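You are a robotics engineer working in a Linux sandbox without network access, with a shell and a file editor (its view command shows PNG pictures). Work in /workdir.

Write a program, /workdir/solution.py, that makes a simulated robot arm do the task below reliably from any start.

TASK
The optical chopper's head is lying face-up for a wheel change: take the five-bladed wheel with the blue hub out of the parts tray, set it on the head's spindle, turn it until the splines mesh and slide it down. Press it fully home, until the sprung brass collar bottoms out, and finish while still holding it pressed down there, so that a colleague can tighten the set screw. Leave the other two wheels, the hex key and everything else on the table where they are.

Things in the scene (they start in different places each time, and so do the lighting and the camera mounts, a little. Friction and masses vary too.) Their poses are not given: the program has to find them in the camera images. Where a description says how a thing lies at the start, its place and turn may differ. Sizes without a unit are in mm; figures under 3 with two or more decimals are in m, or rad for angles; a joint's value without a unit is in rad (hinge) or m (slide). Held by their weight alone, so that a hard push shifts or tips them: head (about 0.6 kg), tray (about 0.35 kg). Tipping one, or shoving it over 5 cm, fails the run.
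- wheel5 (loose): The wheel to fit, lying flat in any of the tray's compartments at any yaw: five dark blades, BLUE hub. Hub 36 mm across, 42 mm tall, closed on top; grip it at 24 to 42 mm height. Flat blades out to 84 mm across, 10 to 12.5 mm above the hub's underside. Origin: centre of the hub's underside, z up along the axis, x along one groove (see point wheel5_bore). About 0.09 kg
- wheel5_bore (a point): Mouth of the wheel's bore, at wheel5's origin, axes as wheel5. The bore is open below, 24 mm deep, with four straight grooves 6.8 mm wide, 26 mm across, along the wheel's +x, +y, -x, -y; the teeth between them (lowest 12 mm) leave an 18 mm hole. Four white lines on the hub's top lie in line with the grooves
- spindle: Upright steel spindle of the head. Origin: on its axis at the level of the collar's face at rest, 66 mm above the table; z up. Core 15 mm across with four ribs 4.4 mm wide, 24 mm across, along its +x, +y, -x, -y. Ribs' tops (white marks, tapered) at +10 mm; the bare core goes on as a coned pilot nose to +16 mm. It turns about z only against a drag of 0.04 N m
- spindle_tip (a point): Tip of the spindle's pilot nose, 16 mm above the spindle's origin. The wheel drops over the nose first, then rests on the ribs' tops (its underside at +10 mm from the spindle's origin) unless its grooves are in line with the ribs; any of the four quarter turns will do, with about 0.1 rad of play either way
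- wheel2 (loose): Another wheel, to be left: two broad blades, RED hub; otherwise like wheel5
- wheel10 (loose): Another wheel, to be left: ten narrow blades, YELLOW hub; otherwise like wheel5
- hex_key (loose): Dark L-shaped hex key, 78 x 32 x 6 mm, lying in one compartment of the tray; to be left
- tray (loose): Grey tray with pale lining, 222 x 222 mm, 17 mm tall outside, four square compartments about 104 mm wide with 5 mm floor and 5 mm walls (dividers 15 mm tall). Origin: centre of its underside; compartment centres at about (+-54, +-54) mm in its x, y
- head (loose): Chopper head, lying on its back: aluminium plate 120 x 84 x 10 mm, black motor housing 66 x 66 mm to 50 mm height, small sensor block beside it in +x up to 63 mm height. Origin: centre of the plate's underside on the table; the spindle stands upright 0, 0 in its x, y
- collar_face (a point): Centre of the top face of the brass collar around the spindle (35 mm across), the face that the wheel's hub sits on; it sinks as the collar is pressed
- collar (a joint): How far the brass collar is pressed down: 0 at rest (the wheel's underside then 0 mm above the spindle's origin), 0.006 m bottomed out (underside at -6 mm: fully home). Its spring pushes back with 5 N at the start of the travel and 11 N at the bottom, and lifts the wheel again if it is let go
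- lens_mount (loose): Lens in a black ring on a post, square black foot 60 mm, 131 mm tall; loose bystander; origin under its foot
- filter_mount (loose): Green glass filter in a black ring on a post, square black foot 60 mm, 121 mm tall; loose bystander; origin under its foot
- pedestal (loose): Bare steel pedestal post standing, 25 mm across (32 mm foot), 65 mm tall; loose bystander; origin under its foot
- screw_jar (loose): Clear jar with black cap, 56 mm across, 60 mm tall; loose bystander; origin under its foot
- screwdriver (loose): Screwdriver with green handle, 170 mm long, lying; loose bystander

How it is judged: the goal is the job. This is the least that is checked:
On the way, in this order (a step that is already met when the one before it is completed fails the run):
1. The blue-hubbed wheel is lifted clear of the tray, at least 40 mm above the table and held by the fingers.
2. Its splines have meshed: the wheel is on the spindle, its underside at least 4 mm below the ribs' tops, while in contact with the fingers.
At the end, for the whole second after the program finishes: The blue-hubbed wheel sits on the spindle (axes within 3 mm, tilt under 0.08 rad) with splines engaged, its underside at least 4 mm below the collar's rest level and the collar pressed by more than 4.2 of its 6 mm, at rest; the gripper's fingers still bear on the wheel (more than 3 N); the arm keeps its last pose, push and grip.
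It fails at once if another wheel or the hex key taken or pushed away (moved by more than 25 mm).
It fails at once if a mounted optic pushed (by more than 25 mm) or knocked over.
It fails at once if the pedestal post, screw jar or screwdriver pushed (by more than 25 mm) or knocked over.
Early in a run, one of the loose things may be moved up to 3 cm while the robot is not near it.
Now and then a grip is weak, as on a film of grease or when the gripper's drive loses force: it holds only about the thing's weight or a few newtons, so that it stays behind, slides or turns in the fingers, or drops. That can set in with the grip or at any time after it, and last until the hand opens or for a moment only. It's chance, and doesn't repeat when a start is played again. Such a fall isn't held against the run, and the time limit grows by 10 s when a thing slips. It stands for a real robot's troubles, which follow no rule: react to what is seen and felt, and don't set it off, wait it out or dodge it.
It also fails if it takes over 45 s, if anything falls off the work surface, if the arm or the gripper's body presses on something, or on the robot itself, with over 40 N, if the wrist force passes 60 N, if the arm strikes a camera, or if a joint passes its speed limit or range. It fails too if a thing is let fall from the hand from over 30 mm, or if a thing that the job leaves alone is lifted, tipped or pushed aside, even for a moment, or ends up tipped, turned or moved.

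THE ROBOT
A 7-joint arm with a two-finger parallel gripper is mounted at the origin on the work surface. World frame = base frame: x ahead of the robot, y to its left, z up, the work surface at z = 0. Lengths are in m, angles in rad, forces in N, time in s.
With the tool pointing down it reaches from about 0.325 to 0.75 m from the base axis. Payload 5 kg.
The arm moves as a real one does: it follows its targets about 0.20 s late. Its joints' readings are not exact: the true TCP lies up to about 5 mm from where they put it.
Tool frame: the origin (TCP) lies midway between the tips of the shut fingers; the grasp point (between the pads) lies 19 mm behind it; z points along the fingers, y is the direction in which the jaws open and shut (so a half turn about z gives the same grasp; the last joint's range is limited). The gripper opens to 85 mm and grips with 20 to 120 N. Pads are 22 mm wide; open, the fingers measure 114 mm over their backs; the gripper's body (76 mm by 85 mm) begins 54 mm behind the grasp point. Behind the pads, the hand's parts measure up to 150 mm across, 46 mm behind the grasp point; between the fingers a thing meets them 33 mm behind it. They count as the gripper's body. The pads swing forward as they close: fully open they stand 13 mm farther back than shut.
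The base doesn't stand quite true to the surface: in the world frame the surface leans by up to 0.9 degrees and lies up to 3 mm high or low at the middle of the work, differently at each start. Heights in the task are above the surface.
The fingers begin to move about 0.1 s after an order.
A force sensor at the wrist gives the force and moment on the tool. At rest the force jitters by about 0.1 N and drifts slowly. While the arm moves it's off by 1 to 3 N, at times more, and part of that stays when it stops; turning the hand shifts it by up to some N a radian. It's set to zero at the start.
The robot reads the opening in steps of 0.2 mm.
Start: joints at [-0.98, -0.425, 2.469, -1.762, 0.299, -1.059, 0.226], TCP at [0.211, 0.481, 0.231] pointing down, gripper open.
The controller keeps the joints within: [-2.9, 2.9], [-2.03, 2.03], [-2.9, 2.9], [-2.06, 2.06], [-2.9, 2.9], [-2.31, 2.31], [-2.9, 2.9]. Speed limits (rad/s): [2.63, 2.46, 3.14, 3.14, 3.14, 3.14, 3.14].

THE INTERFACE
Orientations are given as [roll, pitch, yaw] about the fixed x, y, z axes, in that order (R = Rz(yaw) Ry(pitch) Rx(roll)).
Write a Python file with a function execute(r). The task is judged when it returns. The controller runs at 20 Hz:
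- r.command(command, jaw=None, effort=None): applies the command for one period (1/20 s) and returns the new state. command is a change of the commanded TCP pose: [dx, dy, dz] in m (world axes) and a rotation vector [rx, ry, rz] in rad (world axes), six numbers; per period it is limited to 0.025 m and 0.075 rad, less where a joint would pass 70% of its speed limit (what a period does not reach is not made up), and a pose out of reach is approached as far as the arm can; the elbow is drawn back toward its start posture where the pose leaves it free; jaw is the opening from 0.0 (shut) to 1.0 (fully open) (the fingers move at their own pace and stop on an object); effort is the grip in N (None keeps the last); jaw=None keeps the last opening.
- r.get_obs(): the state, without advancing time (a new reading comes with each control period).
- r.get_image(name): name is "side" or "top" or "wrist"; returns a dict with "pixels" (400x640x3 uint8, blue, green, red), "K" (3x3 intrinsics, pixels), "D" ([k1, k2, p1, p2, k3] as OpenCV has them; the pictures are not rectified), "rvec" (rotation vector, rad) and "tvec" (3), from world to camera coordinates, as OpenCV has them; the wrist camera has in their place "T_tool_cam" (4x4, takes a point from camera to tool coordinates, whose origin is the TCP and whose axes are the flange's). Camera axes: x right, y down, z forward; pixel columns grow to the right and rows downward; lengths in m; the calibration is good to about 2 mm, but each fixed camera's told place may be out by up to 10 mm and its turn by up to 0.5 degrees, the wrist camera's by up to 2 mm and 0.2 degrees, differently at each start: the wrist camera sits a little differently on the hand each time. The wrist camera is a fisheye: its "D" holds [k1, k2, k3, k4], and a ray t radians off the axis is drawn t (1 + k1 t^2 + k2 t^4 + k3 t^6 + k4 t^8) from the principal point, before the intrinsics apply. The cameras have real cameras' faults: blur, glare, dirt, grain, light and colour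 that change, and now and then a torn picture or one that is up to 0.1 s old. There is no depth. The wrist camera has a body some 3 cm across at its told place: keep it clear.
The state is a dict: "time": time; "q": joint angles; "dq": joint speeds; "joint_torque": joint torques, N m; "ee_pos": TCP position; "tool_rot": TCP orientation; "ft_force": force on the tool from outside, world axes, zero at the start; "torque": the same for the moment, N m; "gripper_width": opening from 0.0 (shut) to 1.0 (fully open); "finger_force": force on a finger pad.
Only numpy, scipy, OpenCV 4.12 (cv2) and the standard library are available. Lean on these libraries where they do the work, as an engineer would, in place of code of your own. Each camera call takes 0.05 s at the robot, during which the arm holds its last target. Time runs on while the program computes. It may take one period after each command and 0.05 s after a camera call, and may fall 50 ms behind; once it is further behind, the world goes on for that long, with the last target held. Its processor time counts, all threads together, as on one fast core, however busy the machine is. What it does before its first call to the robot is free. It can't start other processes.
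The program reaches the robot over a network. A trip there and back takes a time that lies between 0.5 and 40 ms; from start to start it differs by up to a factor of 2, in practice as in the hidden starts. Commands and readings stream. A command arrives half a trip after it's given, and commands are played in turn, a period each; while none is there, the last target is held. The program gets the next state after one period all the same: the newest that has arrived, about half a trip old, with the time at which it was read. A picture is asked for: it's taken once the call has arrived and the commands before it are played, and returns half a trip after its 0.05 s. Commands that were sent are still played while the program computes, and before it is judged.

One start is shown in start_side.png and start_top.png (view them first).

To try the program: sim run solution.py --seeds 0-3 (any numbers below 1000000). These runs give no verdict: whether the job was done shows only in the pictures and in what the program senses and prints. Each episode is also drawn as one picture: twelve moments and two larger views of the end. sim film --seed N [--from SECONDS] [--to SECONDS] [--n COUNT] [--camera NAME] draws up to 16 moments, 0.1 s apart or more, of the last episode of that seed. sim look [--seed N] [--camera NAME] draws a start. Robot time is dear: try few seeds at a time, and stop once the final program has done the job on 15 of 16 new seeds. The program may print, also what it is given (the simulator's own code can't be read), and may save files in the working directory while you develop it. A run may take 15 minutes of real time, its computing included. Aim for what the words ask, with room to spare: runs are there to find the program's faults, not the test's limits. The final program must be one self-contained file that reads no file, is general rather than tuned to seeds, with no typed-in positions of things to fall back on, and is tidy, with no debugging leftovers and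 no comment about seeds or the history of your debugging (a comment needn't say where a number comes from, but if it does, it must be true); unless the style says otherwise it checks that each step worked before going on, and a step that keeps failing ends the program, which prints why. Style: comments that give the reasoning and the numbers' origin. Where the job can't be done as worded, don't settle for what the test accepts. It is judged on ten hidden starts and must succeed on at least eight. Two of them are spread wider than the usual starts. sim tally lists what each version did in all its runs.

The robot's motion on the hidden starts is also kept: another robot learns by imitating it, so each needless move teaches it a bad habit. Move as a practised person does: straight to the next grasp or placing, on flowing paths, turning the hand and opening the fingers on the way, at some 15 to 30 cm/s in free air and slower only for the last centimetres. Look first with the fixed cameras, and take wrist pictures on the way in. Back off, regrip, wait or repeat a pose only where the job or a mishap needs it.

View /workdir/start_side.png

View /workdir/start_top.png

```bash
cd /workdir; ls -la; sim --help; sim run --help; sim look --help; sim film --help; nproc; python3 -c "import cv2,scipy,numpy;print(cv2.__version__,scipy.__version__,numpy.__version__)"; python3 -c "import matplotlib"
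```

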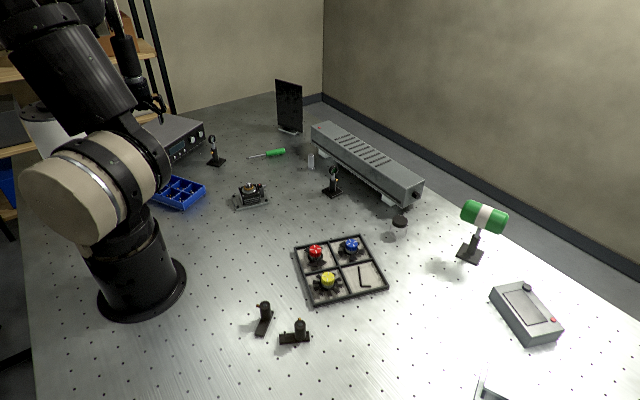

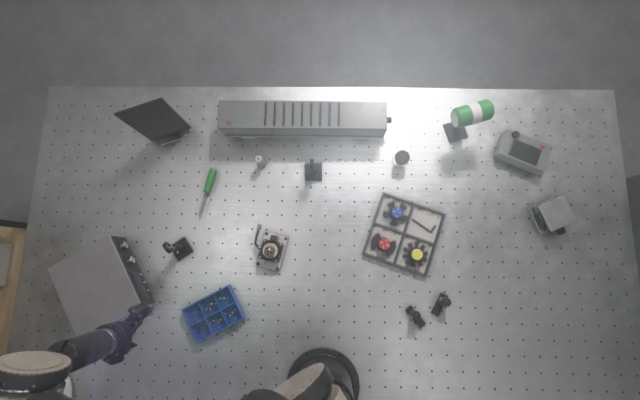

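```text
total 648
drwxr-xr-x  3 agent agent   4096 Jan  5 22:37 .
drwxr-xr-x 23 root  root    4096 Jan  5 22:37 ..
drwxr-xr-x  2 agent agent   4096 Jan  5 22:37 pics
-rw-r--r--  1 agent agent 380587 Jan  1  1970 start_side.png
-rw-r--r--  1 agent agent 266513 Jan  1  1970 start_top.png
usage: sim [-h] {run,look,film,tally} ...

positional arguments:
  {run,look,film,tally}

options:
  -h, --help            show this help message and exit
usage: sim run [-h] [--seeds SEEDS] [--film] program

positional arguments:
  program

options:
  -h, --help     show this help message and exit
  --seeds SEEDS
  --film
usage: sim look [-h] [--seed SEED] [--camera CAMERA]

options:
  -h, --help       show this help message and exit
  --seed SEED
  --camera CAMERA
usage: sim film [-h] [--seed SEED] [--from START] [--to STOP] [--n N]
                [--camera CAMERA]

options:
  -h, --help       show this help message and exit
  --seed SEED
  --from START
  --to STOP
  --n N
  --camera CAMERA
4
4.12.0 1.16.1 2.3.5
Traceback (most recent call last):
  File "<string>", line 1, in <module>
    import matplotlib
ModuleNotFoundError: No module named 'matplotlib'
```

```bash
cd /workdir; sim look --seed 1; sim look --seed 2 --camera top; sim look --seed 2 --camera wrist; ls pics; sim tally
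```

```bash
cd /workdir; mkdir -p data; cat > p0.py <<'E'
import numpy as np, pickle, time, os
def execute(r):
    o=r.get_obs(); d={'obs':o}
    for n in ('top','side','wrist'):
        d[n]=r.get_image(n)
    d['top2']=r.get_image('top'); d['side2']=r.get_image('side')
    k=len(os.listdir('data'))
    pickle.dump(d,open('data/s_%d.pkl'%int(abs(d['top']['tvec'][0])*1e7),'wb'))
    print(int(abs(d['top']['tvec'][0])*1e7),o)
    for n in ('top','side','wrist'):
        print(n,{k:v for k,v in d[n].items() if k!='pixels'})
    print(r.get_obs()['time'])
E
sim run p0.py --seeds 0-1; ls data pics
```

```text
picture: /workdir/pics/look_1.png
picture: /workdir/pics/look_2.png
picture: /workdir/pics/look_3.png
look_1.png
look_2.png
look_3.png
no runs yet
```

```text
seed 0: ran (1.64 s)
  peaks (forces smoothed over 0.04 s; joint_speed as a share of its limit): {'wrist_N': 0.04, 'joint_speed': 0.0}
  printed:
    57126 {'time': 0.0, 'q': array([-0.98040745, -0.42488825,  2.46958106, -1.76269727,  0.29894834,
           -1.0587353 ,  0.22583027]), 'dq': array([-0.00185332, -0.00065809, -0.001338  , -0.00030504,  0.00121222,
            0.00336606,  0.00013459]), 'joint_torque': array([-3.06908810e-01,  6.12439643e+01, -1.15071040e+01,  2.32746590e+01,
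           -1.46989224e+00, -3.38438111e-02,  8.93136457e-03]), 'ee_pos': array([0.21055353, 0.48064509, 0.23115941]), 'tool_rot': array([3.14150657e+00, 5.22766039e-04, 1.15795270e+00]), 'ft_force': array([0., 0., 0.]), 'torque': array([-0.00238163, -0.00154053, -0.00358236]), 'finger_force': 0.0, 'gripper_width': 0.9995316159250585}
    top {'K': array([[360.225     ,   0.        , 321.23333333],
           [  0.        , 359.85833333, 200.35      ],
           [  0.        ,   0.        ,   1.        ]]), 'D': array([-5.334e-02,  6.130e-02,  9.000e-05,  2.300e-04, -2.032e-02]), 'rvec': array([ 2.10365552, -2.12653195,  0.20289883]), 'tvec': array([-0.00571268,  0.60778083,  1.10296047])}
    side {'K': array([[366.35,   0.  , 321.98],
           [  0.  , 366.46, 193.03],
           [  0.  ,   0.  ,   1.  ]]), 'D': array([-0.0326 ,  0.03686, -0.00016, -0.00024, -0.01284]), 'rvec': array([ 2.12061131, -0.67663941,  0.3402869 ]), 'tvec': array([-0.49633123,  0.26189368,  1.00970615])}
    wrist {'K': array([[419.3,   0. , 319.5],
           [  0. , 419. , 199.5],
           [  0. ,   0. ,   1. ]]), 'D': array([-0.012,  0.   ,  0.   ,  0.   ]), 'T_tool_cam': array([[ 6.91885113e-04, -9.50571880e-01, -3.10503819e-01,
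             7.92972705e-02],
           [ 9.99998275e-01,  1.19298381e-03, -1.42392112e-03,
             1.29355824e-02],
           [ 1.72396541e-03, -3.10502298e-01,  9.50571066e-01,
            -1.42122901e-01],
           [ 0.00000000e+00,  0.00000000e+00,  0.00000000e+00,
             1.00000000e+00]])}
    0.3333
seed 1: ran (1.67 s)
  peaks (forces smoothed over 0.04 s; joint_speed as a share of its limit): {'wrist_N': 0.05, 'joint_speed': 0.0}
  printed:
    317648 {'time': 0.0, 'q': array([-0.98038144, -0.42532293,  2.4695567 , -1.76271775,  0.29895517,
           -1.05868471,  0.22579179]), 'dq': array([-1.57369318e-03, -5.02181457e-05,  2.00222450e-03,  1.60957441e-03,
            8.19527207e-04,  1.60639337e-03,  1.13960688e-03]), 'joint_torque': array([-1.07414234e+00,  5.57494067e+01, -1.17187185e+01,  2.33753405e+01,
           -1.50291859e+00,  1.05517876e-02,  8.77490095e-03]), 'ee_pos': array([0.21058561, 0.48060856, 0.23103413]), 'tool_rot': array([3.14114454e+00, 7.18428662e-04, 1.15798618e+00]), 'ft_force': array([0., 0., 0.]), 'torque': array([ 0.0035351 , -0.00808816,  0.00239296]), 'finger_force': 0.0, 'gripper_width': 0.9995316159250585}
    top {'K': array([[360.225     ,   0.        , 321.23333333],
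           [  0.        , 359.85833333, 200.35      ],
           [  0.        ,   0.        ,   1.        ]]), 'D': array([-5.334e-02,  6.130e-02,  9.000e-05,  2.300e-04, -2.032e-02]), 'rvec': array([ 2.07257963, -2.16235032,  0.19869568]), 'tvec': array([0.03176488, 0.59691798, 1.12563684])}
    side {'K': array([[366.35,   0.  , 321.98],
           [  0.  , 366.46, 193.03],
           [  0.  ,   0.  ,   1.  ]]), 'D': array([-0.0326 ,  0.03686, -0.00016, -0.00024, -0.01284]), 'rvec': array([ 2.13095454, -0.72461003,  0.31224824]), 'tvec': array([-0.48070158,  0.28839061,  1.01524399])}
    wrist {'K': array([[419.3,   0. , 319.5],
           [  0. , 419. , 199.5],
           [  0. ,   0. ,   1. ]]), 'D': array([-0.012,  0.   ,  0.   ,  0.   ]), 'T_tool_cam': array([[ 6.91885113e-04, -9.50571880e-01, -3.10503819e-01,
             7.92974037e-02],
           [ 9.99998275e-01,  1.19298381e-03, -1.42392112e-03,
             1.29345616e-02],
           [ 1.72396541e-03, -3.10502298e-01,  9.50571066e-01,
            -1.42123336e-01],
           [ 0.00000000e+00,  0.00000000e+00,  0.00000000e+00,
             1.00000000e+00]])}
    0.3583
2 run
data:
s_317648.pkl
s_57126.pkl

pics:
look_1.png
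look_2.png
look_3.png
```

View /workdir/pics/look_1.png

View /workdir/pics/look_2.png

View /workdir/pics/look_3.png

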